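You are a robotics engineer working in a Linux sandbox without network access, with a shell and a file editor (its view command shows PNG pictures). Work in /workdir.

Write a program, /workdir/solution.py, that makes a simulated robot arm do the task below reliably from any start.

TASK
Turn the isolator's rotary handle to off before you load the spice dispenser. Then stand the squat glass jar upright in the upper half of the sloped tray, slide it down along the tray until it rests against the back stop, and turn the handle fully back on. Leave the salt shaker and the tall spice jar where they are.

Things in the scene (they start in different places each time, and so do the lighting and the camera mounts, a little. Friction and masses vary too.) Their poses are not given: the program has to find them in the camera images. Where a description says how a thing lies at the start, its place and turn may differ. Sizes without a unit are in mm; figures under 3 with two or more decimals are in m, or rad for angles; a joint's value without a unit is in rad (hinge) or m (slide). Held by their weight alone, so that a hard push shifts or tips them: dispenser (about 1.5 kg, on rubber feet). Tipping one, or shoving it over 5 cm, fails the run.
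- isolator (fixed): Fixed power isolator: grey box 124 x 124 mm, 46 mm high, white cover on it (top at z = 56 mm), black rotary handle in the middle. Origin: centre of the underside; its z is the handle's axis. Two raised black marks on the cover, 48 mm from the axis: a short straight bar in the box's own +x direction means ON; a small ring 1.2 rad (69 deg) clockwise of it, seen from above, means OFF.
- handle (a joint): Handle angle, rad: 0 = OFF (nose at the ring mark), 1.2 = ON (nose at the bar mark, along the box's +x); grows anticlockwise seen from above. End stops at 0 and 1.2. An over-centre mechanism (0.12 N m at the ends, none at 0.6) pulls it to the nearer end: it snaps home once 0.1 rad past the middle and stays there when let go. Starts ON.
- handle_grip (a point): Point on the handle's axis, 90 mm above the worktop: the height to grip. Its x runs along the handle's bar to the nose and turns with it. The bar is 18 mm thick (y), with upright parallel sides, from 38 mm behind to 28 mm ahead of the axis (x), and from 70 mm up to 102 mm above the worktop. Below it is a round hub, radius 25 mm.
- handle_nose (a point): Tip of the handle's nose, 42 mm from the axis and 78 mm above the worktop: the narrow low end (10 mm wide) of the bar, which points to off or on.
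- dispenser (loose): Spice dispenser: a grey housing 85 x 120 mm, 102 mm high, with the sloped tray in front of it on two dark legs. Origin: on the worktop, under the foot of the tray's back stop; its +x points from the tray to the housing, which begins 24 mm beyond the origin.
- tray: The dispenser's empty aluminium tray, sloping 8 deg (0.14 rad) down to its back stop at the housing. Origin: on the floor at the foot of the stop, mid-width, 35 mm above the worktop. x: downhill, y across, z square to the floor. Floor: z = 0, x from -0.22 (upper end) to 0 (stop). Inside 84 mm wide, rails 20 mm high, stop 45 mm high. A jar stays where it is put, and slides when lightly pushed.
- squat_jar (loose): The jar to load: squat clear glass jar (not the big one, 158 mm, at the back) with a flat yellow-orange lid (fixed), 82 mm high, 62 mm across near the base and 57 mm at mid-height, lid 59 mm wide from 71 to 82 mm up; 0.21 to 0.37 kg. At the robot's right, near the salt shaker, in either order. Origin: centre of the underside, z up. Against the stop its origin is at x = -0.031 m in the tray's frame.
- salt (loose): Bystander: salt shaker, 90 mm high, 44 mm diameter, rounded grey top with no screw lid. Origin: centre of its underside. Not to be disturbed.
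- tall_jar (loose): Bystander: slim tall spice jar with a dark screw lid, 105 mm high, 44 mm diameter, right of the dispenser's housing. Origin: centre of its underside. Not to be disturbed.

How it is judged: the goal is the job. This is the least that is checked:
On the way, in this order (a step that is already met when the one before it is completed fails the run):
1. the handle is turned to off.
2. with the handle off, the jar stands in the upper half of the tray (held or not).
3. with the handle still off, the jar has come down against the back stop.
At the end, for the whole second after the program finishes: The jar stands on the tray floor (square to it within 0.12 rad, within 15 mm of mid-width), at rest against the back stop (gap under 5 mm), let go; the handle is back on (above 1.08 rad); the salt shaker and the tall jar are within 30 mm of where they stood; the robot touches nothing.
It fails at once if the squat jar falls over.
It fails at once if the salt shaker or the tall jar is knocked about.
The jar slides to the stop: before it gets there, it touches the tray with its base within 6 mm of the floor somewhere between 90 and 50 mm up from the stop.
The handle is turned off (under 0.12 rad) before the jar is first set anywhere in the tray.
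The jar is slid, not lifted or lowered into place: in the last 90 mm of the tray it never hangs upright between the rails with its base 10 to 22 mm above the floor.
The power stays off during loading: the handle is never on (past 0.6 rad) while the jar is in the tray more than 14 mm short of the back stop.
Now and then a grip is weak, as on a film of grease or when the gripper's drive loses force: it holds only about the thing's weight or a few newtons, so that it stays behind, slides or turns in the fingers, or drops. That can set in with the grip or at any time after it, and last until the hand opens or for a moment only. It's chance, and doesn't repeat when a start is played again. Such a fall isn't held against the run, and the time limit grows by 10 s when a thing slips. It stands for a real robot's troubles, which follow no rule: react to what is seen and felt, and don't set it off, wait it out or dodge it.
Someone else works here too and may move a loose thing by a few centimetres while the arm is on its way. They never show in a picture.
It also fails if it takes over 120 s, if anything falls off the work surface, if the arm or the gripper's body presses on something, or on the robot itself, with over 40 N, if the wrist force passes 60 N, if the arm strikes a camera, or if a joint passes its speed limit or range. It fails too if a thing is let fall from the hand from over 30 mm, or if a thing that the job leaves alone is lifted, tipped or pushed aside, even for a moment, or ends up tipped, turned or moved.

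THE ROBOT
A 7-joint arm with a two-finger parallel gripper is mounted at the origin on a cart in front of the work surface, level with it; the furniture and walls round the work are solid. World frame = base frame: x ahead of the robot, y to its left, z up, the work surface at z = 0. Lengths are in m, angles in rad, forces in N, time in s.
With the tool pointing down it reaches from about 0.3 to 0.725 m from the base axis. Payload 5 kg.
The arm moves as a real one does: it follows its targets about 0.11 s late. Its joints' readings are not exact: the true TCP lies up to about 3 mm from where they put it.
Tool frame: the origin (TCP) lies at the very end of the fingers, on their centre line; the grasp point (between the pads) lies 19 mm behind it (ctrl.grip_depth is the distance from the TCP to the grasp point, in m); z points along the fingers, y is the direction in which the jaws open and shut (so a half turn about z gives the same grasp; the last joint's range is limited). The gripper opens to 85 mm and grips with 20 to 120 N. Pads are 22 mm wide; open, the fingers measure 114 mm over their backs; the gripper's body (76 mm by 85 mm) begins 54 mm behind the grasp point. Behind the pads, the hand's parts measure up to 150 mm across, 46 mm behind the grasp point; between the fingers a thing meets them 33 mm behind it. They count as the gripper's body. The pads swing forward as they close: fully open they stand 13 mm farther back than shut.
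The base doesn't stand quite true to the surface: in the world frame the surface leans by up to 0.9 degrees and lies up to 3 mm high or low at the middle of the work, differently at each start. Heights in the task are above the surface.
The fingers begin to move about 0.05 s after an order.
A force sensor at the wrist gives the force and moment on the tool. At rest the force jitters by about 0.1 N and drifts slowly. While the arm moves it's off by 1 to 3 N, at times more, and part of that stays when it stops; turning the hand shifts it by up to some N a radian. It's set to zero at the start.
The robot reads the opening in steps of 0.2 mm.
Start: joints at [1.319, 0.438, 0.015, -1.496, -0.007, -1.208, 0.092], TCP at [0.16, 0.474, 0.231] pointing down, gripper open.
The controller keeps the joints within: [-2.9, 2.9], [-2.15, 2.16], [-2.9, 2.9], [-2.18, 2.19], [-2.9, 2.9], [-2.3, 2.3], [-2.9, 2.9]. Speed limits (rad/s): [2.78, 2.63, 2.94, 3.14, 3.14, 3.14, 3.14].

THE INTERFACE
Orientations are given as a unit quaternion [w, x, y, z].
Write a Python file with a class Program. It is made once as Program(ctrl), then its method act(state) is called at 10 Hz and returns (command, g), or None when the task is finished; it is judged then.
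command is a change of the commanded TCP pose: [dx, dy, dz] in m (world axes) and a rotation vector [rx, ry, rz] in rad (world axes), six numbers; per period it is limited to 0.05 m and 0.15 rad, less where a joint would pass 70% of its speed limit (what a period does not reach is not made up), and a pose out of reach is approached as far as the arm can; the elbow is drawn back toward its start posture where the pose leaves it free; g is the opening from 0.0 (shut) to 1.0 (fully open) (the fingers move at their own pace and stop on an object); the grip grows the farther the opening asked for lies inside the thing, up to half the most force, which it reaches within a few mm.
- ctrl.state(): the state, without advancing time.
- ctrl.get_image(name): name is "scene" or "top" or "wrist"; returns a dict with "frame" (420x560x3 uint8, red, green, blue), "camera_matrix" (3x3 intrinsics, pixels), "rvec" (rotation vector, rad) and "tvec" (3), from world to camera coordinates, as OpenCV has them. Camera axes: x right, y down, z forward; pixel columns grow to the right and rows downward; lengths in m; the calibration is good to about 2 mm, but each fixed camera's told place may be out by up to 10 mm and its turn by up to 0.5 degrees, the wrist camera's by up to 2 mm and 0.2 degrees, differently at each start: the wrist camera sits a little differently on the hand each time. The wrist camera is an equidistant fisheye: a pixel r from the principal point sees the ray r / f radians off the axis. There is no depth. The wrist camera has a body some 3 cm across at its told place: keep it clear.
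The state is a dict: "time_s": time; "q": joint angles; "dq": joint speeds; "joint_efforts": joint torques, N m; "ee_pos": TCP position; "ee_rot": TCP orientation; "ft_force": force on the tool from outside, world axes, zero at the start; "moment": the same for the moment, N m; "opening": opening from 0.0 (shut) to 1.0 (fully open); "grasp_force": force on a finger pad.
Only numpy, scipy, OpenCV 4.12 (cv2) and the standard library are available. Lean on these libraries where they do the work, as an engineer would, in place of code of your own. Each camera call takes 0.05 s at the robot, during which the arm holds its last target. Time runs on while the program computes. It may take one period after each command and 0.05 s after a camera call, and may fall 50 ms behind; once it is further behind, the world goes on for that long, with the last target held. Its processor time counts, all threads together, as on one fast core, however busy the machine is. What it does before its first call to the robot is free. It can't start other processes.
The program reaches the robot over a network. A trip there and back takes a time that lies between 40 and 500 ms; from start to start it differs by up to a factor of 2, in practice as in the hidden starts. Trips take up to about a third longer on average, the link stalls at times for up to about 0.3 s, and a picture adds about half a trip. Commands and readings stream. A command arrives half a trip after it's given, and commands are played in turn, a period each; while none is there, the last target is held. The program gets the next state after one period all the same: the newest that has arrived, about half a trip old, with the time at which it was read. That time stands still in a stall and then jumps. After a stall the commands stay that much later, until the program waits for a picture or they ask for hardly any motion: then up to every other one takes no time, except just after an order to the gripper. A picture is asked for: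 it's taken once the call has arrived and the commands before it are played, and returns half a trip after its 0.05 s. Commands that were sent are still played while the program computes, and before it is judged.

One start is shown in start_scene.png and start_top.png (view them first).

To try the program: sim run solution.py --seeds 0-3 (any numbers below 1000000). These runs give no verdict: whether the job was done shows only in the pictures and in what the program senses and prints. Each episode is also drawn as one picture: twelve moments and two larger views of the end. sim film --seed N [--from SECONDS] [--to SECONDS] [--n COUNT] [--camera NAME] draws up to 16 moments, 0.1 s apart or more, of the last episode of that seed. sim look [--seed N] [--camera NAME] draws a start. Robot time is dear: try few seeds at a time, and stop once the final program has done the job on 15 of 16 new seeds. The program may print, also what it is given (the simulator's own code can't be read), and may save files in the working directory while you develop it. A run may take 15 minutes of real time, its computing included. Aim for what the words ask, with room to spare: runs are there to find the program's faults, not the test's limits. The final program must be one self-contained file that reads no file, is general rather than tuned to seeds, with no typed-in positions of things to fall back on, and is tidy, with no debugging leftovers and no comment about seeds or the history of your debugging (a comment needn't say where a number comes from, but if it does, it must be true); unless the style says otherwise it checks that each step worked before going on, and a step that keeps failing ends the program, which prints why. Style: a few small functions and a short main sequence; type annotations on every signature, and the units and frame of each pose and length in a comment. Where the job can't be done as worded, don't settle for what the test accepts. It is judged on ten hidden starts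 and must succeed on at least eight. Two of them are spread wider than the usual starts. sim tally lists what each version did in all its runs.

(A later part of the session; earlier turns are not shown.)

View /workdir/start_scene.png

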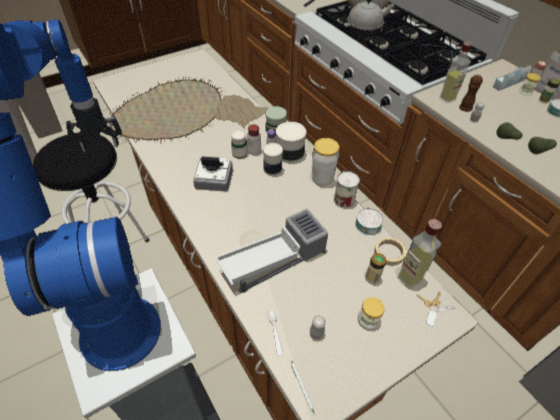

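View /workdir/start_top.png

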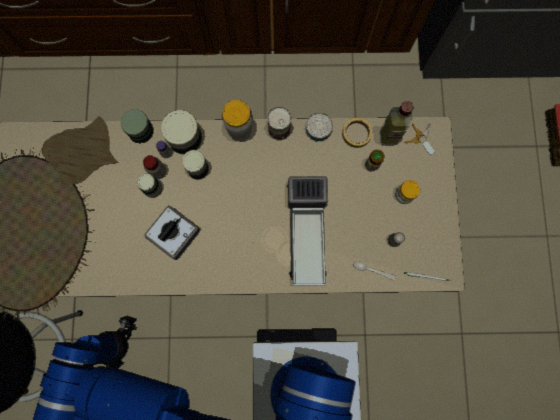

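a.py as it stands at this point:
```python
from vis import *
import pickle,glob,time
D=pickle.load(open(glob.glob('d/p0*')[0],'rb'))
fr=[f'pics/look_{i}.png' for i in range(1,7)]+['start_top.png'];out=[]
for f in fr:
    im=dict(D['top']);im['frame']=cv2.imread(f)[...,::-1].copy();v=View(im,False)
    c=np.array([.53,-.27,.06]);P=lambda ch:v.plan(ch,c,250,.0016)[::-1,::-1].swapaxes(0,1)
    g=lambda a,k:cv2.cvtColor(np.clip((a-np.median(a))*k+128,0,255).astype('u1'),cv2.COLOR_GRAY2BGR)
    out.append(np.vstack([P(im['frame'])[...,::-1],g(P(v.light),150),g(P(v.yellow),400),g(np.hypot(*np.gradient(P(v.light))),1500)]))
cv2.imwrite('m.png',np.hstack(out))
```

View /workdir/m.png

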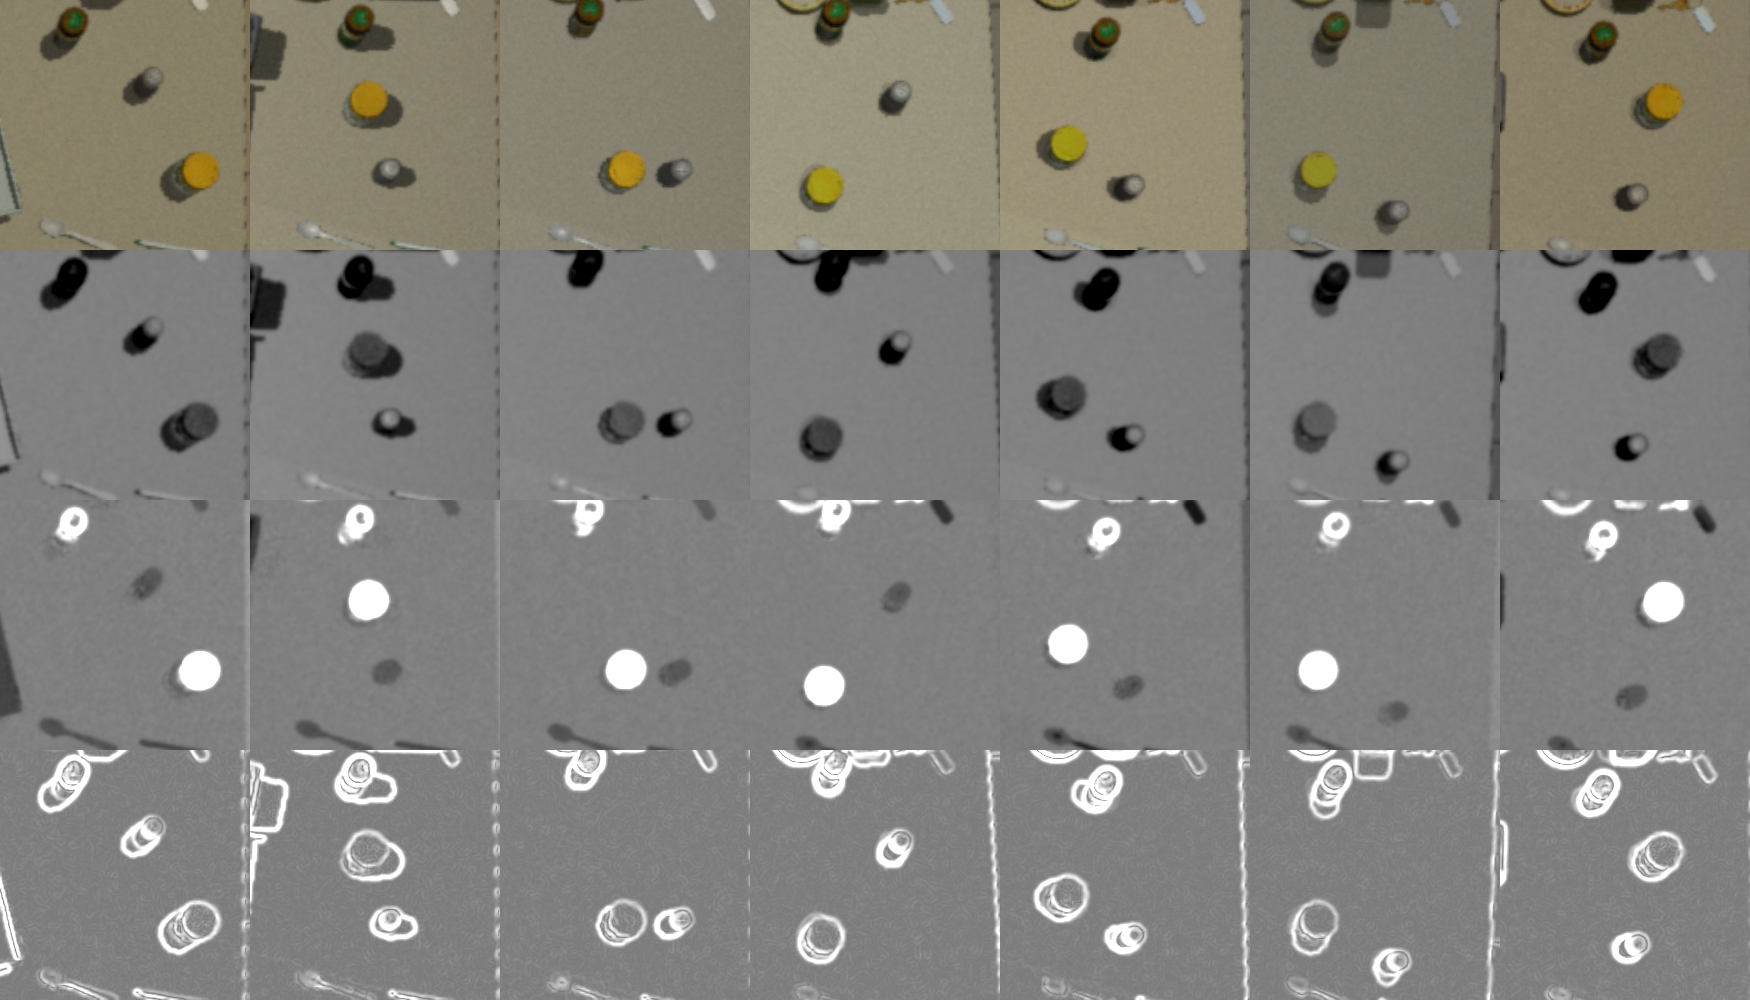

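```bash
cd /workdir; cat > solution.py <<'E'
"""Switch the isolator off, slide the squat jar down the dispenser's tray, switch back on.

The top camera finds things roughly; the wrist camera then fits their edges. The jar is set
down by touch, pushed to the stop with the fingertips, and each step is checked in a picture.
Lengths are in m, angles in rad, forces in N, and poses in the world frame unless noted.
"""
from __future__ import annotations

from dataclasses import dataclass, replace
from typing import Any, Callable, Generator, Optional, Sequence

import cv2
import numpy as np
from scipy.optimize import least_squares
from scipy.spatial.transform import Rotation

Array = np.ndarray
Vector = Sequence[float] | Array
Command = tuple[Array, float]
Steps = Generator[Command, None, Any]  # yields one command a period, returns its result
Patch = tuple[float, float, float, Optional[float], float]  # x, y, half x, half y (m), shade

# Things, m and rad. Heights are above the worktop.
COVER_Z, HOUSING_Z = 0.056, 0.100  # the isolator's cover, the slots in the housing's top
ON, OFF = 1.2, 0.0  # handle angles
SLOPE, TRAY_Z = 0.14, 0.035
JAR_HEIGHT, LID_RADIUS, LID_DEPTH = 0.082, 0.0295, 0.011
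STOP_X = -0.031  # tray frame: the jar's origin against the stop
SET_X = -0.150  # tray frame: where the jar is set down

# Hand, m.
FULL_OPENING = 0.085
CAMERA_IN_HAND = np.array([0.075, 0.014, 0.0])  # hand frame (see Pose), leaving out its height
HANDLE_TCP_Z = 0.079  # above the worktop: pads on the bar, tips clear of the hub
HANDLE_OPENING = 0.0195  # a little play round the 18 mm bar, so that nothing is strained
JAR_TCP_Z = 0.042  # above the jar's base while it is held
PUSH_TCP_Z = 0.026  # above the tray floor while pushing: too low to tip the jar
PUSH_OPENING = 0.032  # two fingertips this far apart keep the jar centred
PUSH_REACH = 0.036  # from the TCP to the axis of the jar it pushes
TRAVEL_Z = 0.20  # world height of the TCP between the things
CARRY_Z = 0.168  # the same with the jar, whose base then clears the bystanders

PERIOD = 0.1  # s
TRIES = 4


class Failure(Exception):
    """A step that cannot be completed."""


@dataclass(frozen=True)
class Pose:
    """A frame in the world: position (m), yaw about z, then pitch about its own y (rad).

    The hand's frame lies at the TCP, with z up the fingers and x toward the wrist camera.
    """

    pos: Array
    yaw: float = 0.0
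    pitch: float = 0.0

    @property
    def rot(self) -> Rotation:
        return Rotation.from_euler("ZY", [self.yaw, self.pitch])

    def to_world(self, points: Vector) -> Array:
        return self.pos + np.asarray(points) @ self.rot.as_matrix().T

    def to_local(self, points: Vector) -> Array:
        return (np.asarray(points) - self.pos) @ self.rot.as_matrix()

    def shifted(self, x: float = 0.0, y: float = 0.0, z: float = 0.0) -> Pose:
        """This frame moved along its own axes, m."""
        return replace(self, pos=self.to_world([x, y, z]))

    def at_height(self, z: float) -> Pose:
        """This frame moved to a world height, m."""
        return replace(self, pos=np.array([*self.pos[:2], z]))


def tray_of(dispenser: Pose) -> Pose:
    """The tray's frame."""
    return replace(dispenser.shifted(z=TRAY_Z), pitch=SLOPE)


def azimuth(pos: Array) -> float:
    """Direction of a world position from the base, rad. A hand at this yaw has its last joint centred."""
    return float(np.arctan2(pos[1], pos[0]))


# ---------------------------------------------------------------------------------- models
# An edge model is an n x 3 x 3 array in the thing's own frame. For each of n samples it holds
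# the point (m), the edge's direction, and the direction to the edge's brighter side.

def line(start: Vector, end: Vector, bright: Vector) -> Array:
    """Edge model of a straight edge, sampled every 3 mm."""
    span = np.subtract(end, start)
    length = np.linalg.norm(span)
    points = np.linspace(start, end, max(2, int(length / 0.003)))
    return np.stack(np.broadcast_arrays(points, span / length, np.asarray(bright)), axis=1)


def rectangle(centre: Vector, half_x: float, half_y: float, outside: int) -> Array:
    """Edge model of a level rectangle without its corners; outside is 1 if brighter, -1 if darker."""
    x, y, _ = np.eye(3)
    sides = [(s * x, half_x, y * half_y) for s in (1, -1)] + [(s * y, half_y, x * half_x) for s in (1, -1)]
    return np.concatenate([line(centre + out * half - 0.75 * along, centre + out * half + 0.75 * along, out * outside)
                           for out, half, along in sides])


def circle(centre: Vector, radius: float, outside: int, count: int) -> Array:
    """Edge model of a level circle; outside is 1 if brighter, -1 if darker."""
    angles = np.linspace(0, 2 * np.pi, count, endpoint=False)
    out = np.c_[np.cos(angles), np.sin(angles), np.zeros(count)]
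    return np.stack([centre + radius * out, np.cross([0, 0, 1], out), outside * out], axis=1)


def on_tray(edges: Array) -> Array:
    """An edge model taken from the tray's frame to the dispenser's."""
    tray = tray_of(Pose(np.zeros(3)))
    edges = edges @ tray.rot.as_matrix().T
    edges[:, 0] += tray.pos
    return edges


RING = (0.048 * np.cos(ON), -0.048 * np.sin(ON))  # isolator frame: the OFF mark
SLOT_YS = 0.015 * np.arange(-2, 3)  # dispenser frame
COVER_EDGES = rectangle((0, 0, COVER_Z), 0.054, 0.054, -1)
RING_EDGES = np.concatenate([circle((*RING, COVER_Z), 0.006, 1, 16), circle((*RING, COVER_Z), 0.0037, -1, 16)])
SLOT_EDGES = np.concatenate([rectangle((0.066, y, HOUSING_Z), 0.0225, 0.003, 1) for y in SLOT_YS])
RAIL_EDGES = on_tray(np.concatenate([line((-0.21, s * 0.042, 0.02), (-0.01, s * 0.042, 0.02), (0, s, 0))
                                     for s in (1, -1)]))
STOP_EDGES = on_tray(line((0, -0.04, 0.045), (0, 0.04, 0.045), (1, 0, 0)))

# A template is a list of patches in the thing's own frame, painted in order; the first sets
# its extent. A patch without a half y is a disc.
ISOLATOR_TEMPLATE = [(0, 0, 0.06, 0.06, 0.45), (0, 0, 0.054, 0.054, 1), (0, 0, 0.027, None, 0),
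                     (-0.012, 0, 0.034, 0.0105, 0), (0.03, 0, 0.015, 0.005, 0.1)]
OUTLINE_TEMPLATE = [(-0.055, 0, 0.18, 0.072, 0), (-0.11, 0, 0.115, 0.05, 0.8), (-0.105, 0, 0.11, 0.036, 0),
                    (0.062, 0, 0.052, 0.064, 1), (0.066, 0, 0.035, 0.053, 0.6)]  # the dispenser's contrast
SLOTS_TEMPLATE = [(0.066, 0, 0.03, 0.046, 1)] + [(0.066, y, 0.0225, 0.003, 0) for y in SLOT_YS]
LID_TEMPLATE = [(0, 0, 0.042, 0.042, 0), (0, 0, LID_RADIUS, None, 1)]


# ---------------------------------------------------------------------------------- vision

class View:
    """One picture with its calibration. The channels are logarithmic, so shadows matter little."""

    def __init__(self, image: dict[str, Array], fisheye: bool) -> None:
        self.image = image
        self.lens = cv2.fisheye if fisheye else cv2
        self.centre = -Rotation.from_rotvec(image["rvec"]).inv().apply(image["tvec"])  # world, m
        red, green, blue = cv2.split(np.log(cv2.GaussianBlur(image["frame"].astype(np.float32), (0, 0), 0.7) + 12))
        self.light = (red + green + blue) / 3
        self.yellow = (red + green) / 2 - blue

    def project(self, points: Array) -> Array:
        """Pixels of world points (m)."""
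        pixels, _ = self.lens.projectPoints(points.reshape(-1, 1, 3), self.image["rvec"], self.image["tvec"],
                                            self.image["camera_matrix"], np.zeros(4))
        return pixels.reshape(*points.shape[:-1], 2)

    def plan(self, channel: Array, centre: Array, size: int, step: float) -> Array:
        """A level square of size x size cells of step m round a world point: columns along x, rows along y."""
        ticks = (np.arange(size) - (size - 1) / 2) * step
        return sample(channel, self.project(centre + np.dstack([*np.meshgrid(ticks, ticks), np.zeros((size, size))])))


def sample(channel: Array, pixels: Array) -> Array:
    """A channel's values at a two-dimensional array of pixels."""
    return cv2.remap(channel, pixels.astype(np.float32), None, cv2.INTER_LINEAR, borderMode=cv2.BORDER_REPLICATE)


def paint(template: list[Patch], step: float) -> Array:
    """A template as a picture with cells of step m."""
    centres, halves = template[0][:2], template[0][2:4]
    cells = [2 * int(half / step) + 1 for half in halves]
    x, y = np.meshgrid(*[c + (np.arange(3 * n) - (3 * n - 1) / 2) * step / 3 for c, n in zip(centres, cells)])
    fine = np.zeros(x.shape, np.float32)
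    for px, py, half_x, half_y, shade in template:
        dx, dy = abs(x - px), abs(y - py)
        fine[np.hypot(dx, dy) < half_x if half_y is None else (dx < half_x) & (dy < half_y)] = shade
    return cv2.resize(fine, cells, interpolation=cv2.INTER_AREA)


def match(view: View, channel: Array, template: list[Patch], centre: Array, radius: float, yaws: Vector,
          step: float) -> tuple[Pose, float]:
    """Best pose of a template, and its correlation, within radius m of a world point and level with it."""
    picture = paint(template, step)
    size = int(2 * radius / step) + max(picture.shape)
    plan, middle = view.plan(channel, centre, size, step), (size - 1) / 2
    found = []
    for yaw in yaws:
        turn = cv2.getRotationMatrix2D((middle, middle), np.degrees(yaw), 1)
        turned = cv2.warpAffine(plan, turn, (size, size), borderMode=cv2.BORDER_REPLICATE)
        _, score, _, corner = cv2.minMaxLoc(cv2.matchTemplate(turned, picture, cv2.TM_CCOEFF_NORMED))
        x, y = (corner + (np.array(picture.shape[::-1]) - 1) / 2 - middle) * step - template[0][:2]
        found.append((Pose(centre, yaw).shifted(x, y), score))
    return max(found, key=lambda item: item[1])


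def find_edges(view: View, channel: Array, pose: Pose, edges: Array, reach: float) -> tuple[Array, Array]:
    """Strongest step within reach pixels of each edge sample: its pixel, and its normal (zero if none)."""
    points, along, bright = np.moveaxis(edges, 1, 0)
    pixels, ahead, beside = view.project(pose.to_world([points, points + 1e-3 * along, points + 1e-3 * bright]))
    normals = (ahead - pixels)[:, ::-1] * (1, -1)
    normals *= (np.sign(np.sum((beside - pixels) * normals, axis=1)) / np.linalg.norm(normals, axis=1))[:, None]
    offsets = np.arange(-reach - 0.75, reach + 0.76, 0.25)
    profiles = sample(channel, pixels[:, None] + offsets[:, None] * normals[:, None])
    rises = profiles[:, 6:] - profiles[:, :-6]
    best = rises.argmax(axis=1)
    inside = np.all((pixels > 2) & (pixels < np.array(channel.shape[::-1]) - 3), axis=1)
    found = inside & (rises.max(axis=1) > 0.06) & (best > 0) & (best < rises.shape[1] - 1)
    return pixels + offsets[best + 3, None] * normals, normals * found[:, None]


def support(view: View, channel: Array, pose: Pose, edges: Array) -> float:
    """Share of an edge model that shows in the picture at a pose."""
    return float(find_edges(view, channel, pose, edges, 2.0)[1].any(axis=1).mean())


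def fit(view: View, channel: Array, guess: Pose, edges: Array, free: str = "xyzw",
        reaches: Vector = (6, 3, 2)) -> Pose:
    """Refine a pose on an edge model; free names what may change (w: yaw), reaches are in pixels."""
    def moved(values: Array) -> Pose:
        change = np.zeros(4)
        change[["xyzw".index(name) for name in free]] = values
        return Pose(guess.pos + change[:3], guess.yaw + change[3], guess.pitch)

    def misfit(values: Array, pixels: Array, normals: Array) -> Array:
        return np.sum((view.project(moved(values).to_world(edges[:, 0])) - pixels) * normals, axis=1)

    values = np.zeros(len(free))
    for reach in reaches:
        values = least_squares(misfit, values, args=find_edges(view, channel, moved(values), edges, reach),
                               loss="cauchy", f_scale=reach / 4, x_scale=0.001, max_nfev=15).x
    return moved(values)


def spot(top: View, name: str) -> Pose:
    """Rough pose of the isolator, dispenser or jar, searched for in the top view over the arm's reach."""
    contrast = np.minimum(np.hypot(*np.gradient(top.light)), 0.08)
    channel, template, height, yaws, least = {
        "isolator": (top.light, ISOLATOR_TEMPLATE, COVER_Z, np.arange(-1.6, 1.6, 0.1), 0.55),
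        "dispenser": (contrast, OUTLINE_TEMPLATE, 0.08, np.arange(-1.0, 1.0, 0.05), 0.5),
        "jar": (top.yellow, LID_TEMPLATE, JAR_HEIGHT, [0.0], 0.85)}[name]
    pose, score = match(top, channel, template, np.array([0.5, 0.0, height]), 0.55, yaws, 0.003)
    if score < least:
        raise Failure(f"the {name} does not show in the top view")
    return pose.at_height(0.0)


def spot_bystanders(top: View, jar: Pose) -> Array:
    """World x, y (n x 2, m) of small things standing round the jar: dark, and not the worktop's colour."""
    size, step, centre = 201, 0.003, jar.at_height(0.045).pos
    light, yellow = (top.plan(channel, centre, size, step) for channel in (top.light, top.yellow))
    worktop = np.s_[70:131, 70:131]
    mask = (abs(yellow - np.median(yellow[worktop])) > 0.04) & (light < np.median(light[worktop]) + 0.05)
    mask = cv2.circle(mask.astype(np.uint8), (size // 2, size // 2), int(0.048 / step), 0, -1)
    mask = cv2.morphologyEx(mask, cv2.MORPH_OPEN, cv2.getStructuringElement(cv2.MORPH_ELLIPSE, (7, 7)))
    _, _, stats, centroids = cv2.connectedComponentsWithStats(mask)
    small = stats[:, cv2.CC_STAT_AREA] * step ** 2 < 0.005
    return centre[:2] + (centroids[small] - size // 2) * step


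def see_isolator(view: View, guess: Pose) -> Optional[Pose]:
    """The isolator's pose from the wrist view. The ring mark tells its four sides apart."""
    yaws = guess.yaw + np.arange(-0.8, 0.8, 0.05)
    rough, _ = match(view, view.light, ISOLATOR_TEMPLATE, guess.shifted(z=COVER_Z).pos, 0.04, yaws, 0.0015)
    square = fit(view, view.light, rough.shifted(z=-COVER_Z), COVER_EDGES)
    pose = max((replace(square, yaw=square.yaw + k * np.pi / 2) for k in range(4)),
               key=lambda turned: support(view, view.light, turned, RING_EDGES))
    seen = min(support(view, view.light, pose, edges) for edges in (COVER_EDGES, RING_EDGES))
    return pose if seen > 0.55 else None


def see_handle(view: View, isolator: Pose) -> float:
    """The handle's angle (rad), from its dark tail against the cover."""
    x, y = np.meshgrid(np.linspace(-0.035, -0.028, 4), [-0.015, -0.012, -0.006, -0.003, 0.003, 0.006, 0.012, 0.015])
    points = np.dstack([x, y, np.full(x.shape, 0.098)])  # handle frame, from the worktop
    sign = np.where(abs(y) > 0.009, 1, -1)

    def contrast(angle: float) -> float:
        handle = replace(isolator, yaw=isolator.yaw + angle - ON)
        return float(np.mean(sign * sample(view.light, view.project(handle.to_world(points)))))

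    return float(max(np.arange(OFF - 0.3, ON + 0.3, 0.01), key=contrast))


def see_dispenser(view: View, guess: Pose) -> Optional[Pose]:
    """The dispenser's pose from a wrist view that shows the top of its housing."""
    yaws = guess.yaw + np.arange(-0.3, 0.3, 0.03)
    rough, _ = match(view, view.light, SLOTS_TEMPLATE, guess.to_world([0.066, 0, HOUSING_Z]), 0.07, yaws, 0.0015)
    pose = fit(view, view.light, rough.shifted(z=-HOUSING_Z), SLOT_EDGES, "xyw", (3, 2))
    pose = fit(view, view.light, pose, np.concatenate([SLOT_EDGES, RAIL_EDGES]))
    seen = support(view, view.light, pose, SLOT_EDGES) > 0.7 and support(view, view.light, pose, RAIL_EDGES) > 0.25
    return pose if seen else None


def see_tray(view: View, dispenser: Pose) -> Optional[Pose]:
    """The dispenser's pose from its stop and the rails' lower ends, or None if it is no longer there."""
    rails = RAIL_EDGES[RAIL_EDGES[:, 0, 0] > -0.11]
    pose = fit(view, view.light, dispenser, np.concatenate([rails, STOP_EDGES]), "xyw", (4, 2))
    seen = min(support(view, view.light, pose, edges) for edges in (rails, STOP_EDGES))
    return pose if seen > 0.6 else None


def see_jar(view: View, guess: Pose, radius: float) -> Optional[Pose]:
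    """Pose of the jar's base from its lid, within radius m of a guess whose lean it shares."""
    rough, score = match(view, view.yellow, LID_TEMPLATE, guess.to_world([0, 0, JAR_HEIGHT]), radius, [0.0], 0.0015)
    pose = replace(guess, pos=rough.pos).shifted(z=-JAR_HEIGHT)
    edges = circle((0, 0, JAR_HEIGHT), LID_RADIUS, -1, 72)
    side_shows = np.sum((pose.to_local(view.centre) - edges[:, 0]) * edges[:, 2], axis=1) < 0
    edges[side_shows, 0, 2] -= LID_DEPTH
    pose = fit(view, view.yellow, pose, edges, "xyz", (16, 8, 4, 2))
    return pose if score > 0.6 and support(view, view.yellow, pose, edges) > 0.5 else None


# ---------------------------------------------------------------------------------- motion

class Arm:
    """Streams motions of the hand. Those that take time are generators of one command a period."""

    def __init__(self, ctrl: Any, state: dict[str, Any]) -> None:
        self.ctrl, self.state = ctrl, state
        self.opening = FULL_OPENING  # ordered, m
        self.target = self.measured()  # commanded pose of the hand

    def measured(self) -> Pose:
        """The hand's pose as last read, its yaw taken within half a turn of the azimuth."""
        pos = np.array(self.state["ee_pos"])
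        tool = Rotation.from_quat(self.state["ee_rot"], scalar_first=True)
        hand = Rotation.from_euler("z", -azimuth(pos)) * tool * Rotation.from_euler("x", np.pi)
        yaw, pitch, _ = hand.as_euler("ZYX")
        return Pose(pos, yaw + azimuth(pos), pitch)

    def gap(self) -> float:
        """The opening as last read, m."""
        return self.state["opening"] * FULL_OPENING

    def command(self, pose: Pose) -> Command:
        """The command that takes the target to a nearby pose."""
        change = np.r_[pose.pos - self.target.pos, (pose.rot * self.target.rot.inv()).as_rotvec()]
        self.target = pose
        return change, self.opening / FULL_OPENING

    def wait(self, seconds: float, until: Callable[[], bool] = lambda: False) -> Steps:
        """Hold the target for a time, or until a condition is met; returns whether it is."""
        for _ in range(round(seconds / PERIOD)):
            if until():
                return True
            yield self.command(self.target)
        return until()

    def arrived(self) -> bool:
        """Whether the hand is at rest at its target."""
        now = self.measured()
        return (np.linalg.norm(now.pos - self.target.pos) < 0.002 and abs(now.yaw - self.target.yaw) < 0.02
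                and np.abs(self.state["dq"]).max() < 0.03)

    def glide(self, goal: Pose, speed: float = 0.3, turn_rate: float = 0.9,
              stop: Callable[[], bool] = lambda: False) -> Steps:
        """Send a smooth straight move at mean rates in m/s and rad/s; returns False if stop cut it short."""
        start = self.target
        shift, turn, lean = goal.pos - start.pos, goal.yaw - start.yaw, goal.pitch - start.pitch
        length = np.linalg.norm(shift)
        seconds = max(length / speed, np.hypot(turn, lean) / turn_rate, 3.0 * np.sqrt(length), PERIOD)
        for phase in np.linspace(0, np.pi, int(np.ceil(seconds / PERIOD)) + 1)[1:]:
            if stop():
                return False
            part = (1 - np.cos(phase)) / 2
            yield self.command(Pose(start.pos + part * shift, start.yaw + part * turn, start.pitch + part * lean))
        return True

    def move(self, goal: Pose, speed: float = 0.3) -> Steps:
        """Move through free space and come to rest, making up once for what the arm fell short."""
        for _ in range(2):
            yield from self.glide(goal, speed)
            if (yield from self.wait(2.5, self.arrived)):
                return
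            self.target = self.measured()

    def feel_move(self, goal: Pose, speed: float, limit: float) -> Steps:
        """Move smoothly, but stop where the force changes by limit N; returns whether the goal was reached."""
        rest = np.array(self.state["ft_force"])

        def blocked() -> bool:
            return np.linalg.norm(self.state["ft_force"] - rest) > limit

        if (yield from self.glide(goal, speed, stop=blocked)):
            yield from self.wait(2.0, lambda: blocked() or self.arrived())
        if not blocked():
            return True
        yield from self.glide(self.measured())
        yield from self.wait(1.0)
        return False

    def touch(self, direction: Array, distance: float, force: float) -> Steps:
        """Creep up to distance m along a world direction until it resists with force N; returns whether it did."""
        step = 0.0003  # m a period: small, since the force is known late
        rest = np.array(self.state["ft_force"])

        def touching() -> bool:
            return (rest - self.state["ft_force"]) @ direction > force

        for _ in range(round(distance / step)):
            if touching():
                break
            read_at = self.state["time_s"]
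            yield self.command(replace(self.target, pos=self.target.pos + step * direction))
            yield from self.wait(1.0, lambda: self.state["time_s"] > read_at)
        if not (yield from self.wait(0.8, touching)):
            return False
        overrun = (self.target.pos - self.measured().pos) @ direction
        yield self.command(replace(self.target, pos=self.target.pos - max(overrun, 0.0) * direction))
        return True

    def fingers(self, opening: float) -> Steps:
        """Order an opening (m) and wait until the fingers reach it or stop on something."""
        self.opening = opening
        yield from self.wait(2.0, lambda: abs(self.gap() - opening) < 0.002
                             or (opening < self.gap() and self.state["grasp_force"] > 15))
        yield from self.wait(0.2)

    def rise(self, height: float = TRAVEL_Z) -> Steps:
        """Send the hand straight up to a world height (m), unless it is above it."""
        if self.target.pos[2] < height:
            yield from self.glide(self.target.at_height(height))

    def look(self, camera: str = "wrist") -> View:
        return View(self.ctrl.get_image(camera), fisheye=camera == "wrist")

    def look_down_at(self, place: Pose, height: float) -> Steps:
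        """A wrist view from straight above a place, with the hand at its yaw and at a world height (m)."""
        yield from self.move(Pose(place.pos, place.yaw).shifted(*-CAMERA_IN_HAND).at_height(height))
        return self.look()


# ------------------------------------------------------------------------------------ task

def handle_hand(isolator: Pose, angle: float) -> Pose:
    """The hand's pose round the handle at an angle (rad): of the two, the one easier on the last joint."""
    midway = isolator.yaw - ON / 2 - azimuth(isolator.pos)
    return replace(isolator.shifted(z=HANDLE_TCP_Z), yaw=isolator.yaw + angle - ON - np.pi * round(midway / np.pi))


def find_isolator(arm: Arm, guess: Pose) -> Steps:
    """Returns the isolator's pose."""
    for attempt in range(TRIES):
        view = yield from arm.look_down_at(handle_hand(guess, ON - 0.4 * attempt), 0.17)
        if (isolator := see_isolator(view, guess)) is not None:
            return isolator
    raise Failure("the wrist camera cannot make out the isolator")


def turn_handle(arm: Arm, isolator: Pose, goal: float) -> Steps:
    """Turn the handle to an end, until it is seen to stand there."""
    angle = ON + OFF - goal
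    for _ in range(TRIES):
        arm.opening = 0.05
        yield from arm.move(handle_hand(isolator, angle).shifted(z=0.035))
        if (yield from arm.feel_move(handle_hand(isolator, angle), 0.04, 10.0)):
            yield from arm.fingers(HANDLE_OPENING)
            yield from arm.feel_move(handle_hand(isolator, goal), 0.04, 30.0)
            yield from arm.fingers(0.05)
        yield from arm.rise(0.125)
        angle = see_handle((yield from arm.look_down_at(handle_hand(isolator, goal), 0.17)), isolator)
        print(f"handle seen at {angle:.2f} rad")
        if abs(angle - goal) < 0.1:
            return
    raise Failure(f"the handle does not stay at {goal} rad")


def find_dispenser(arm: Arm, guess: Pose) -> Steps:
    """Returns the dispenser's pose, and the view that it was seen in."""
    for ahead in (0.03, 0.07, 0.0):
        view = yield from arm.look_down_at(guess.shifted(x=ahead), TRAVEL_Z)
        if (dispenser := see_dispenser(view, guess)) is not None:
            return dispenser, view
    raise Failure("the wrist camera cannot make out the dispenser")


def in_tray(jar: Pose, dispenser: Pose) -> bool:
    """Whether the jar stands on the tray's floor."""
    x, y, z = tray_of(dispenser).to_local(jar.pos)
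    return -0.21 < x < 0 and abs(y) < 0.015 and abs(z) < 0.008


def find_jar(arm: Arm, guess: Pose, dispenser: Pose) -> Steps:
    """Returns the pose of the jar standing near a guess, on the worktop or in the tray, or None."""
    view = yield from arm.look_down_at(replace(guess, yaw=azimuth(guess.pos)), TRAVEL_Z)
    tray = tray_of(dispenser)
    jar = see_jar(view, replace(tray.shifted(x=SET_X), pos=guess.at_height(TRAY_Z + 0.02).pos), 0.12)
    if jar is not None and in_tray(jar, dispenser):
        return jar
    return see_jar(view, Pose(guess.pos).at_height(dispenser.pos[2]), 0.12)


def grasp_yaw(jar: Pose, dispenser: Pose, bystanders: Array) -> float:
    """The yaw (rad) nearest the tray's at which the open hand has room, or else the most room."""
    outline = [(x, y, 0) for x in np.arange(-0.2, 0.1, 0.03) for y in (-0.03, 0.03)]
    obstacles = np.vstack([bystanders, dispenser.to_world(outline)[:, :2]])

    def merit(yaw: float) -> float:
        fingers = Pose(jar.pos, yaw).to_world([(0, y, 0) for y in (-0.06, -0.045, 0.045, 0.06)])[:, :2]
        room = np.linalg.norm(fingers[:, None] - obstacles, axis=2).min()
        return min(room, 0.09) - 0.005 * abs(yaw - dispenser.yaw)

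    return max(azimuth(jar.pos) + np.linspace(-1.6, 1.6, 33), key=merit)


def grasp_jar(arm: Arm, jar: Pose, dispenser: Pose, bystanders: Array) -> Steps:
    """Close the hand on the jar, after a last look from just above it; returns whether it is held."""
    arm.opening = FULL_OPENING
    for _ in range(TRIES):
        if not in_tray(jar, dispenser):
            jar = replace(jar, yaw=grasp_yaw(jar, dispenser, bystanders))
        yield from arm.glide(jar.shifted(z=JAR_HEIGHT + 0.045))
        yield from arm.move(jar.shifted(z=JAR_HEIGHT + 0.015))
        expected, jar = jar, see_jar(arm.look(), jar, 0.06)
        if jar is None:
            return False
        if np.linalg.norm(expected.to_local(jar.pos)[:2]) < 0.005:
            break
        print("the jar has moved")
    else:
        return False
    if not (yield from arm.feel_move(jar.shifted(z=JAR_TCP_Z), 0.04, 8.0)):
        return False
    yield from arm.fingers(0.0)
    return holding(arm)


def holding(arm: Arm) -> bool:
    """Whether the fingers stand as far apart as the jar is wide."""
    return 0.05 < arm.gap() < 0.068


def jar_in_hand(arm: Arm, view: View) -> Optional[Array]:
    """The held jar's base in the hand's frame (m), or None if it is not in the hand."""
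    jar = see_jar(view, arm.target.shifted(z=-JAR_TCP_Z), 0.03) if holding(arm) else None
    return None if jar is None else arm.target.to_local(jar.pos)


def set_down(arm: Arm, surface: Pose, base: Array) -> Steps:
    """Lower the jar, its base at a point in the hand's frame (m), onto a surface by touch, and let go."""
    above = surface.shifted(*-base).shifted(z=0.005)
    yield from arm.move(above.shifted(z=0.025), 0.15)
    if (yield from arm.feel_move(above, 0.03, 5.0)) and holding(arm):
        yield from arm.touch(surface.rot.apply([0, 0, -1]), 0.012, 3.0)
    yield from arm.fingers(FULL_OPENING)


def carry_to_tray(arm: Arm, dispenser: Pose) -> Steps:
    """Take the held jar to the tray's upper half and let go there; returns the dispenser's pose."""
    def lost() -> bool:
        return not holding(arm)

    over_tray = dispenser.shifted(-0.13, -CAMERA_IN_HAND[1], CARRY_Z)
    for goal, speed in ((arm.target.at_height(CARRY_Z), 0.12), (over_tray, 0.2)):
        if not (yield from arm.glide(goal, speed, stop=lost)):
            return dispenser
    yield from arm.wait(2.5, arm.arrived)
    view = arm.look()
    if (base := jar_in_hand(arm, view)) is None:
        return dispenser
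    if (seen := see_tray(view, dispenser)) is None:
        print("the dispenser has moved")
        seen, _ = yield from find_dispenser(arm, dispenser)
        yield from arm.glide(seen.shifted(x=SET_X, z=CARRY_Z), 0.2)
    yield from set_down(arm, tray_of(seen).shifted(x=SET_X), base)
    return seen


def stand_jar_in_tray(arm: Arm, guess: Pose, dispenser: Pose, bystanders: Array) -> Steps:
    """Get the jar standing in the tray's upper half; returns its pose and the dispenser's."""
    jar = yield from find_jar(arm, guess, dispenser)
    for _ in range(TRIES):
        if jar is None:
            raise Failure("the jar is not standing where it can be seen")
        if (yield from grasp_jar(arm, jar, dispenser, bystanders)):
            dispenser = yield from carry_to_tray(arm, dispenser)
        jar = see_jar(arm.look(), tray_of(dispenser).shifted(x=SET_X), 0.02) if not holding(arm) else None
        if jar is None or not in_tray(jar, dispenser):
            print("the jar has not reached the tray")
            guess = arm.measured()
            yield from arm.fingers(FULL_OPENING)
            yield from arm.rise()
            jar = yield from find_jar(arm, guess, dispenser)
        if jar is not None and in_tray(jar, dispenser) and tray_of(dispenser).to_local(jar.pos)[0] < -0.115:
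            return jar, dispenser
    raise Failure("the jar cannot be set in the tray")


def slide_jar(arm: Arm, jar: Pose, dispenser: Pose) -> Steps:
    """Push the jar down the tray with both fingertips, until it is seen to rest against the stop."""
    for _ in range(TRIES):
        tray = tray_of(dispenser)
        x, y, _ = tray.to_local(jar.pos)
        behind = tray.shifted(x - PUSH_REACH - 0.01, y / 2, PUSH_TCP_Z)
        if arm.target.pos[2] > jar.pos[2] + JAR_HEIGHT:
            yield from arm.move(behind.shifted(z=JAR_HEIGHT))
        yield from arm.move(behind.shifted(z=JAR_TCP_Z - PUSH_TCP_Z), 0.06)
        yield from arm.fingers(PUSH_OPENING)
        yield from arm.feel_move(behind, 0.04, 8.0)
        near = max(STOP_X - 0.006, x - 0.004)
        if (yield from arm.feel_move(tray.shifted(near - PUSH_REACH, 0, PUSH_TCP_Z), 0.035, 8.0)):
            yield from arm.touch(tray.rot.apply([1, 0, 0]), 0.014, 3.0)
        yield from arm.glide(arm.target.shifted(x=-0.015))
        yield from arm.rise(0.16)
        dispenser, view = yield from find_dispenser(arm, dispenser)
        jar = see_jar(view, tray_of(dispenser).shifted(x=STOP_X), 0.1)
        if jar is None or not in_tray(jar, dispenser):
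            raise Failure("the jar no longer stands in the tray")
        gap = STOP_X - tray_of(dispenser).to_local(jar.pos)[0]
        print(f"jar seen {1000 * gap:.1f} mm from the stop")
        if gap < 0.003:
            return
    raise Failure("the jar does not reach the stop")


def job(arm: Arm) -> Steps:
    """The whole task."""
    top = arm.look("top")
    rough_isolator, rough_dispenser, rough_jar = (spot(top, name) for name in ("isolator", "dispenser", "jar"))
    isolator = yield from find_isolator(arm, rough_isolator)
    error = isolator.pos - rough_isolator.pos  # the top camera's, m
    bystanders = spot_bystanders(top, rough_jar) + error[:2]
    yield from turn_handle(arm, isolator, OFF)

    yield from arm.rise()
    dispenser, _ = yield from find_dispenser(arm, replace(rough_dispenser, pos=rough_dispenser.pos + error))
    jar, dispenser = yield from stand_jar_in_tray(arm, Pose(rough_jar.pos + error), dispenser, bystanders)
    yield from slide_jar(arm, jar, dispenser)

    yield from arm.glide(handle_hand(isolator, OFF).at_height(TRAVEL_Z))
    yield from turn_handle(arm, isolator, ON)
    print("done")


class Program:
    """Runs the job one period at a time."""

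    def __init__(self, ctrl: Any) -> None:
        self.arm = Arm(ctrl, ctrl.state())
        self.steps = job(self.arm)

    def act(self, state: dict[str, Any]) -> Optional[Command]:
        self.arm.state = state
        try:
            return next(self.steps, None)
        except Failure as failure:
            print(f"giving up: {failure}")
            return None
E
cat > wrap.txt <<'E'

import pickle,time as _t,sys as _s
_P=Program;LOG=[];IMS=[];CALLS=[];_arm=[None]
np.set_printoptions(precision=4,suppress=True)
def _w(n):
    f=globals()[n]
    def g(*a,**k):
        t=_t.process_time();r=f(*a,**k)
        print('  %.1f'%_arm[0].state['time_s'],n,'#%d'%(len(IMS)-1),(r.pos,round(float(r.yaw),3)) if isinstance(r,Pose) else r if not isinstance(r,np.ndarray) else r.round(4).tolist(),'cpu %.2f'%(_t.process_time()-t))
        CALLS.append((n,len(IMS)-1,[(x.pos,x.yaw,x.pitch) if isinstance(x,Pose) else x for x in a if not isinstance(x,(View,Arm))]));return r
    globals()[n]=g
for n in 'spot spot_bystanders see_isolator see_dispenser see_tray see_jar jar_in_hand grasp_yaw'.split(): _w(n)
_l=Arm.look
def _look(s,camera='wrist'):
    v=_l(s,camera);IMS.append(dict(v.image,name=camera,t=s.state['time_s']));return v
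Arm.look=_look
class Program(_P):
    def act(s,st):
        _arm[0]=s.arm;r=None
        try: r=super().act(st)
        finally:
            g=s.steps;nm=[]
            while g is not None: nm.append(g.gi_code.co_name);g=g.gi_yieldfrom
            LOG.append(dict(st,tp=s.arm.target.pos,ty=s.arm.target.yaw,g=s.arm.opening,where='/'.join(nm[1:])))
            if r is None or len(LOG)%50==0:
                if not hasattr(s,'fn'): s.fn='/workdir/d/run_%d.pkl'%_t.time();print(s.fn)
                pickle.dump((LOG,IMS,CALLS),open(s.fn,'wb'))
        return r
E
cat > lg.py <<'E'
import pickle,sys,glob,numpy as np
np.set_printoptions(precision=1,suppress=True,floatmode='fixed')
f=sorted(glob.glob('d/run_*'))[int(sys.argv[1])];L,I,C=pickle.load(open(f,'rb'))
if len(sys.argv)>2:
  for s in L:
    if float(sys.argv[2])<=s['time_s']<=float(sys.argv[3]): print('%.2f'%s['time_s'],s['ee_pos']*1000,(s['tp']-s['ee_pos'])*1000,s['ft_force'],'%.1f %.1f'%(s['opening']*85,s['grasp_force']),'q7 %.2f'%s['q'][6],s['where'].split('/',1)[-1])
else:
  import itertools
  for k,g in itertools.groupby(L,lambda s:s['where']):
    g=list(g);F=np.array([s['ft_force'] for s in g]);print('%.1f %d'%(g[0]['time_s'],len(g)),k,'Fend',F[-1],'max %.1f'%np.linalg.norm(F,axis=1).max(),'open %.1f %.0f'%(g[-1]['opening']*85,g[-1]['grasp_force']))
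E
cat solution.py wrap.txt > dev.py; time sim run dev.py --seeds 1; python3 lg.py -1
```

```text
seed 1: ran (80.25 s, 2.63 s of it while the program computed)
  peaks (forces smoothed over 0.04 s; joint_speed as a share of its limit): {'wrist_N': 40.48, 'joint_speed': 0.53}
  printed:
      0.0 spot #0 (array([0.482, 0.417, 0.   ]), 0.0) cpu 1.83
      0.0 spot #0 (array([ 0.5912, -0.0015,  0.    ]), 0.25) cpu 1.77
      0.0 spot #0 (array([ 0.455, -0.384,  0.   ]), 0.0) cpu 0.07
      7.2 see_isolator #1 (array([ 0.4892,  0.4037, -0.0011]), -0.014) cpu 0.22
      7.2 spot_bystanders #1 [[0.5996, -0.3087], [0.695, -0.1881], [0.7493, -0.1621], [0.4448, -0.0904]] cpu 0.67
    /workdir/d/run_1799220352.pkl
    handle seen at -0.05 rad
      22.5 see_dispenser #3 (array([ 0.6032, -0.0226,  0.0025]), 0.222) cpu 0.06
      26.8 see_jar #4 (array([ 0.4522, -0.4027,  0.001 ]), 0.222) cpu 0.04
      26.8 see_jar #4 (array([ 0.4629, -0.4003, -0.0012]), 0.0) cpu 0.03
      26.8 grasp_yaw #4 0.18700992952918605 cpu 0.00
      29.5 see_jar #5 (array([ 0.4604, -0.4006,  0.0005]), 0.187) cpu 0.02
      33.3 see_jar #6 None cpu 0.01
    the jar has not reached the tray
      38.0 see_jar #7 (array([ 0.4519, -0.4009,  0.001 ]), 0.222) cpu 0.04
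      38.0 see_jar #7 (array([ 0.4625, -0.3985, -0.0011]), 0.0) cpu 0.03
      38.0 grasp_yaw #7 0.1889089425794246 cpu 0.00
      40.9 see_jar #8 (array([ 0.4599, -0.3988,  0.0006]), 0.189) cpu 0.02
      47.5 see_jar #9 (array([ 0.4786, -0.0626,  0.1311]), 0.222) cpu 0.04
      47.5 jar_in_hand #9 [-0.0004, 0.0024, -0.0394] cpu 0.04
      47.5 see_tray #9 (array([ 0.6026, -0.0228,  0.0025]), 0.223) cpu 0.01
      53.0 see_jar #10 (array([ 0.4591, -0.0556,  0.0571]), 0.223) cpu 0.04
      65.3 see_dispenser #11 (array([ 0.6034, -0.0226,  0.0023]), 0.223) cpu 0.06
      65.3 see_jar #11 (array([ 0.5727, -0.0269,  0.0372]), 0.223) cpu 0.03
    jar seen -0.4 mm from the stop
    handle seen at 1.15 rad
    done
seed 1 drawn, picture: /workdir/pics/film_3_1.png
1 run
0.0 16 find_isolator/look_down_at/move/glide Fend [-1.3  0.5  0.1] max 2.8 open 85.0 0
4.2 25 find_isolator/look_down_at/move/wait Fend [-2.1  0.1  0.1] max 2.2 open 85.0 0
6.6 1 find_isolator/look_down_at/move/glide Fend [-2.1  0.1  0.0] max 2.1 open 85.0 0
6.8 5 find_isolator/look_down_at/move/wait Fend [-2.1  0.0 -0.0] max 2.1 open 85.0 0
7.2 10 turn_handle/move/glide Fend [-2.2 -0.6 -0.3] max 2.5 open 50.0 0
9.0 5 turn_handle/move/wait Fend [-2.5 -0.2 -0.1] max 2.5 open 50.0 0
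9.4 9 turn_handle/feel_move/glide Fend [-1.5 -0.2  1.0] max 2.2 open 50.0 0
10.4 3 turn_handle/feel_move/wait Fend [-2.0  0.1 -0.4] max 2.2 open 50.0 0
10.7 8 turn_handle/fingers/wait Fend [-0.3 -4.9  3.9] max 6.2 open 19.6 2
11.5 14 turn_handle/feel_move/glide Fend [-8.4 -1.4  6.6] max 16.1 open 19.6 3
12.9 20 turn_handle/feel_move/wait Fend [-2.1  2.8 -0.8] max 9.8 open 19.6 0
14.9 8 turn_handle/fingers/wait Fend [-2.7  1.9 -0.1] max 3.3 open 50.0 0
15.7 7 turn_handle/rise/glide Fend [-3.0  1.9 -0.9] max 3.8 open 50.0 0
16.4 9 turn_handle/look_down_at/move/glide Fend [-2.1  2.5 -0.4] max 3.4 open 50.0 0
17.3 4 turn_handle/look_down_at/move/wait Fend [-2.9  2.3  0.1] max 3.7 open 50.0 0
17.7 6 rise/glide Fend [-3.2  1.5 -0.8] max 3.6 open 50.0 0
18.6 22 find_dispenser/look_down_at/move/glide Fend [-1.9 -0.7 -0.2] max 4.2 open 50.0 0
20.9 16 find_dispenser/look_down_at/move/wait Fend [-1.6 -0.1  0.2] max 2.7 open 50.0 0
22.5 18 stand_jar_in_tray/find_jar/look_down_at/move/glide Fend [-2.0 -0.1 -0.9] max 2.6 open 50.0 0
24.7 21 stand_jar_in_tray/find_jar/look_down_at/move/wait Fend [-2.5  0.9  0.0] max 3.2 open 50.0 0
26.8 10 stand_jar_in_tray/grasp_jar/glide Fend [-1.7  0.5  0.0] max 3.9 open 85.0 0
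28.2 6 stand_jar_in_tray/grasp_jar/move/glide Fend [-1.3 -0.2  0.4] max 2.4 open 85.0 0
28.8 7 stand_jar_in_tray/grasp_jar/move/wait Fend [-1.7 -0.2  0.1] max 2.0 open 85.0 0
29.5 14 stand_jar_in_tray/grasp_jar/feel_move/glide Fend [-1.8 -0.1 -0.2] max 2.3 open 85.0 0
31.3 3 stand_jar_in_tray/grasp_jar/feel_move/wait Fend [-1.7 -0.1  0.1] max 1.9 open 85.0 0
31.5 8 stand_jar_in_tray/grasp_jar/fingers/wait Fend [-3.6  0.8 -1.9] max 37.4 open 57.8 37
32.4 9 stand_jar_in_tray/carry_to_tray/glide Fend [-1.9  0.0 -0.1] max 2.9 open 51.0 0
33.3 11 stand_jar_in_tray/fingers/wait Fend [-1.7 -0.3  0.2] max 1.8 open 85.0 0
34.7 7 stand_jar_in_tray/rise/glide Fend [-1.7 -0.2 -0.7] max 2.3 open 85.0 0
35.4 11 stand_jar_in_tray/find_jar/look_down_at/move/glide Fend [-2.8  0.2  0.7] max 2.9 open 85.0 0
36.6 15 stand_jar_in_tray/find_jar/look_down_at/move/wait Fend [-2.6  1.0  0.1] max 3.6 open 85.0 0
38.0 11 stand_jar_in_tray/grasp_jar/glide Fend [-3.6  0.9  0.7] max 3.9 open 85.0 0
39.5 6 stand_jar_in_tray/grasp_jar/move/glide Fend [-1.7 -0.6 -0.5] max 3.0 open 85.0 0
40.1 8 stand_jar_in_tray/grasp_jar/move/wait Fend [-1.5 -0.1  0.3] max 2.1 open 85.0 0
40.9 14 stand_jar_in_tray/grasp_jar/feel_move/glide Fend [-1.5 -0.5 -0.0] max 2.1 open 85.0 0
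42.9 3 stand_jar_in_tray/grasp_jar/feel_move/wait Fend [-1.8 -0.2  0.1] max 1.8 open 85.0 0
43.2 8 stand_jar_in_tray/grasp_jar/fingers/wait Fend [ 2.0 -1.2 26.7] max 36.7 open 57.4 59
44.0 29 stand_jar_in_tray/carry_to_tray/glide Fend [-1.4 -0.4 -3.4] max 22.0 open 57.4 64
46.9 6 stand_jar_in_tray/carry_to_tray/wait Fend [-1.7 -0.6 -2.7] max 3.9 open 57.4 64
47.5 7 stand_jar_in_tray/carry_to_tray/set_down/move/glide Fend [-2.3 -0.3 -1.8] max 3.1 open 57.4 64
48.6 5 stand_jar_in_tray/carry_to_tray/set_down/move/wait Fend [-1.3 -0.4 -2.2] max 3.5 open 57.4 64
49.1 9 stand_jar_in_tray/carry_to_tray/set_down/feel_move/glide Fend [-1.4 -0.1 -2.5] max 3.2 open 57.4 64
50.0 3 stand_jar_in_tray/carry_to_tray/set_down/feel_move/wait Fend [-1.4 -0.2 -2.7] max 3.0 open 57.4 64
50.3 19 stand_jar_in_tray/carry_to_tray/set_down/touch Fend [-1.0 -0.1  0.5] max 2.9 open 57.4 65
52.2 8 stand_jar_in_tray/carry_to_tray/set_down/fingers/wait Fend [-1.4 -0.2  0.4] max 15.1 open 85.0 0
53.0 8 slide_jar/move/glide Fend [-1.7 -0.1  0.1] max 1.7 open 85.0 0
54.1 4 slide_jar/move/wait Fend [-1.5 -0.4  0.3] max 2.1 open 85.0 0
54.5 9 slide_jar/fingers/wait Fend [-1.3 -0.1  0.3] max 1.5 open 32.0 0
55.4 5 slide_jar/feel_move/glide Fend [-1.5 -0.3  0.5] max 1.6 open 32.0 0
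55.9 4 slide_jar/feel_move/wait Fend [-1.4 -0.4 -0.0] max 1.6 open 32.0 0
56.3 35 slide_jar/feel_move/glide Fend [-1.6 -0.2  0.1] max 2.4 open 32.0 0
59.8 2 slide_jar/feel_move/wait Fend [-1.5 -0.4  0.0] max 1.7 open 32.0 0
60.0 29 slide_jar/touch Fend [-4.8 -1.2  2.2] max 5.4 open 32.0 2
62.9 4 slide_jar/glide Fend [-9.3 -2.0  6.2] max 11.4 open 32.0 4
63.3 9 slide_jar/rise/glide Fend [-2.4  0.4  0.5] max 11.0 open 32.0 0
64.2 7 slide_jar/find_dispenser/look_down_at/move/glide Fend [-2.2  0.1  1.3] max 2.6 open 32.0 0
64.9 4 slide_jar/find_dispenser/look_down_at/move/wait Fend [-1.7 -0.2  0.3] max 2.0 open 32.0 0
65.3 21 glide Fend [-3.4  1.3  0.5] max 4.6 open 32.0 0
67.8 9 turn_handle/move/glide Fend [-2.5  2.1  0.6] max 3.9 open 50.0 0
68.8 15 turn_handle/move/wait Fend [-2.7  1.7  0.1] max 3.7 open 50.0 0
70.3 9 turn_handle/feel_move/glide Fend [-2.7  1.8  0.5] max 3.3 open 50.0 0
71.2 3 turn_handle/feel_move/wait Fend [-2.9  1.6  0.3] max 3.5 open 50.0 0
71.5 8 turn_handle/fingers/wait Fend [-2.5  1.8  0.4] max 3.2 open 19.4 0
72.2 14 turn_handle/feel_move/glide Fend [-2.6 -2.3 -2.1] max 8.6 open 19.6 1
73.7 20 turn_handle/feel_move/wait Fend [ -6.4 -10.9  -0.7] max 14.0 open 19.6 6
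75.7 8 turn_handle/fingers/wait Fend [-2.0 -0.1  0.1] max 13.9 open 50.0 0
76.5 7 turn_handle/rise/glide Fend [-2.3 -0.0 -0.4] max 2.3 open 50.0 0
77.2 9 turn_handle/look_down_at/move/glide Fend [-1.9  0.4  0.9] max 2.5 open 50.0 0
78.1 4 turn_handle/look_down_at/move/wait Fend [-2.5  0.0  0.3] max 2.6 open 50.0 0
78.4 1  Fend [-2.1 -0.2  0.1] max 2.1 open 50.0 0

real	2m13.217s
user	0m0.040s
sys	0m0.005s
```

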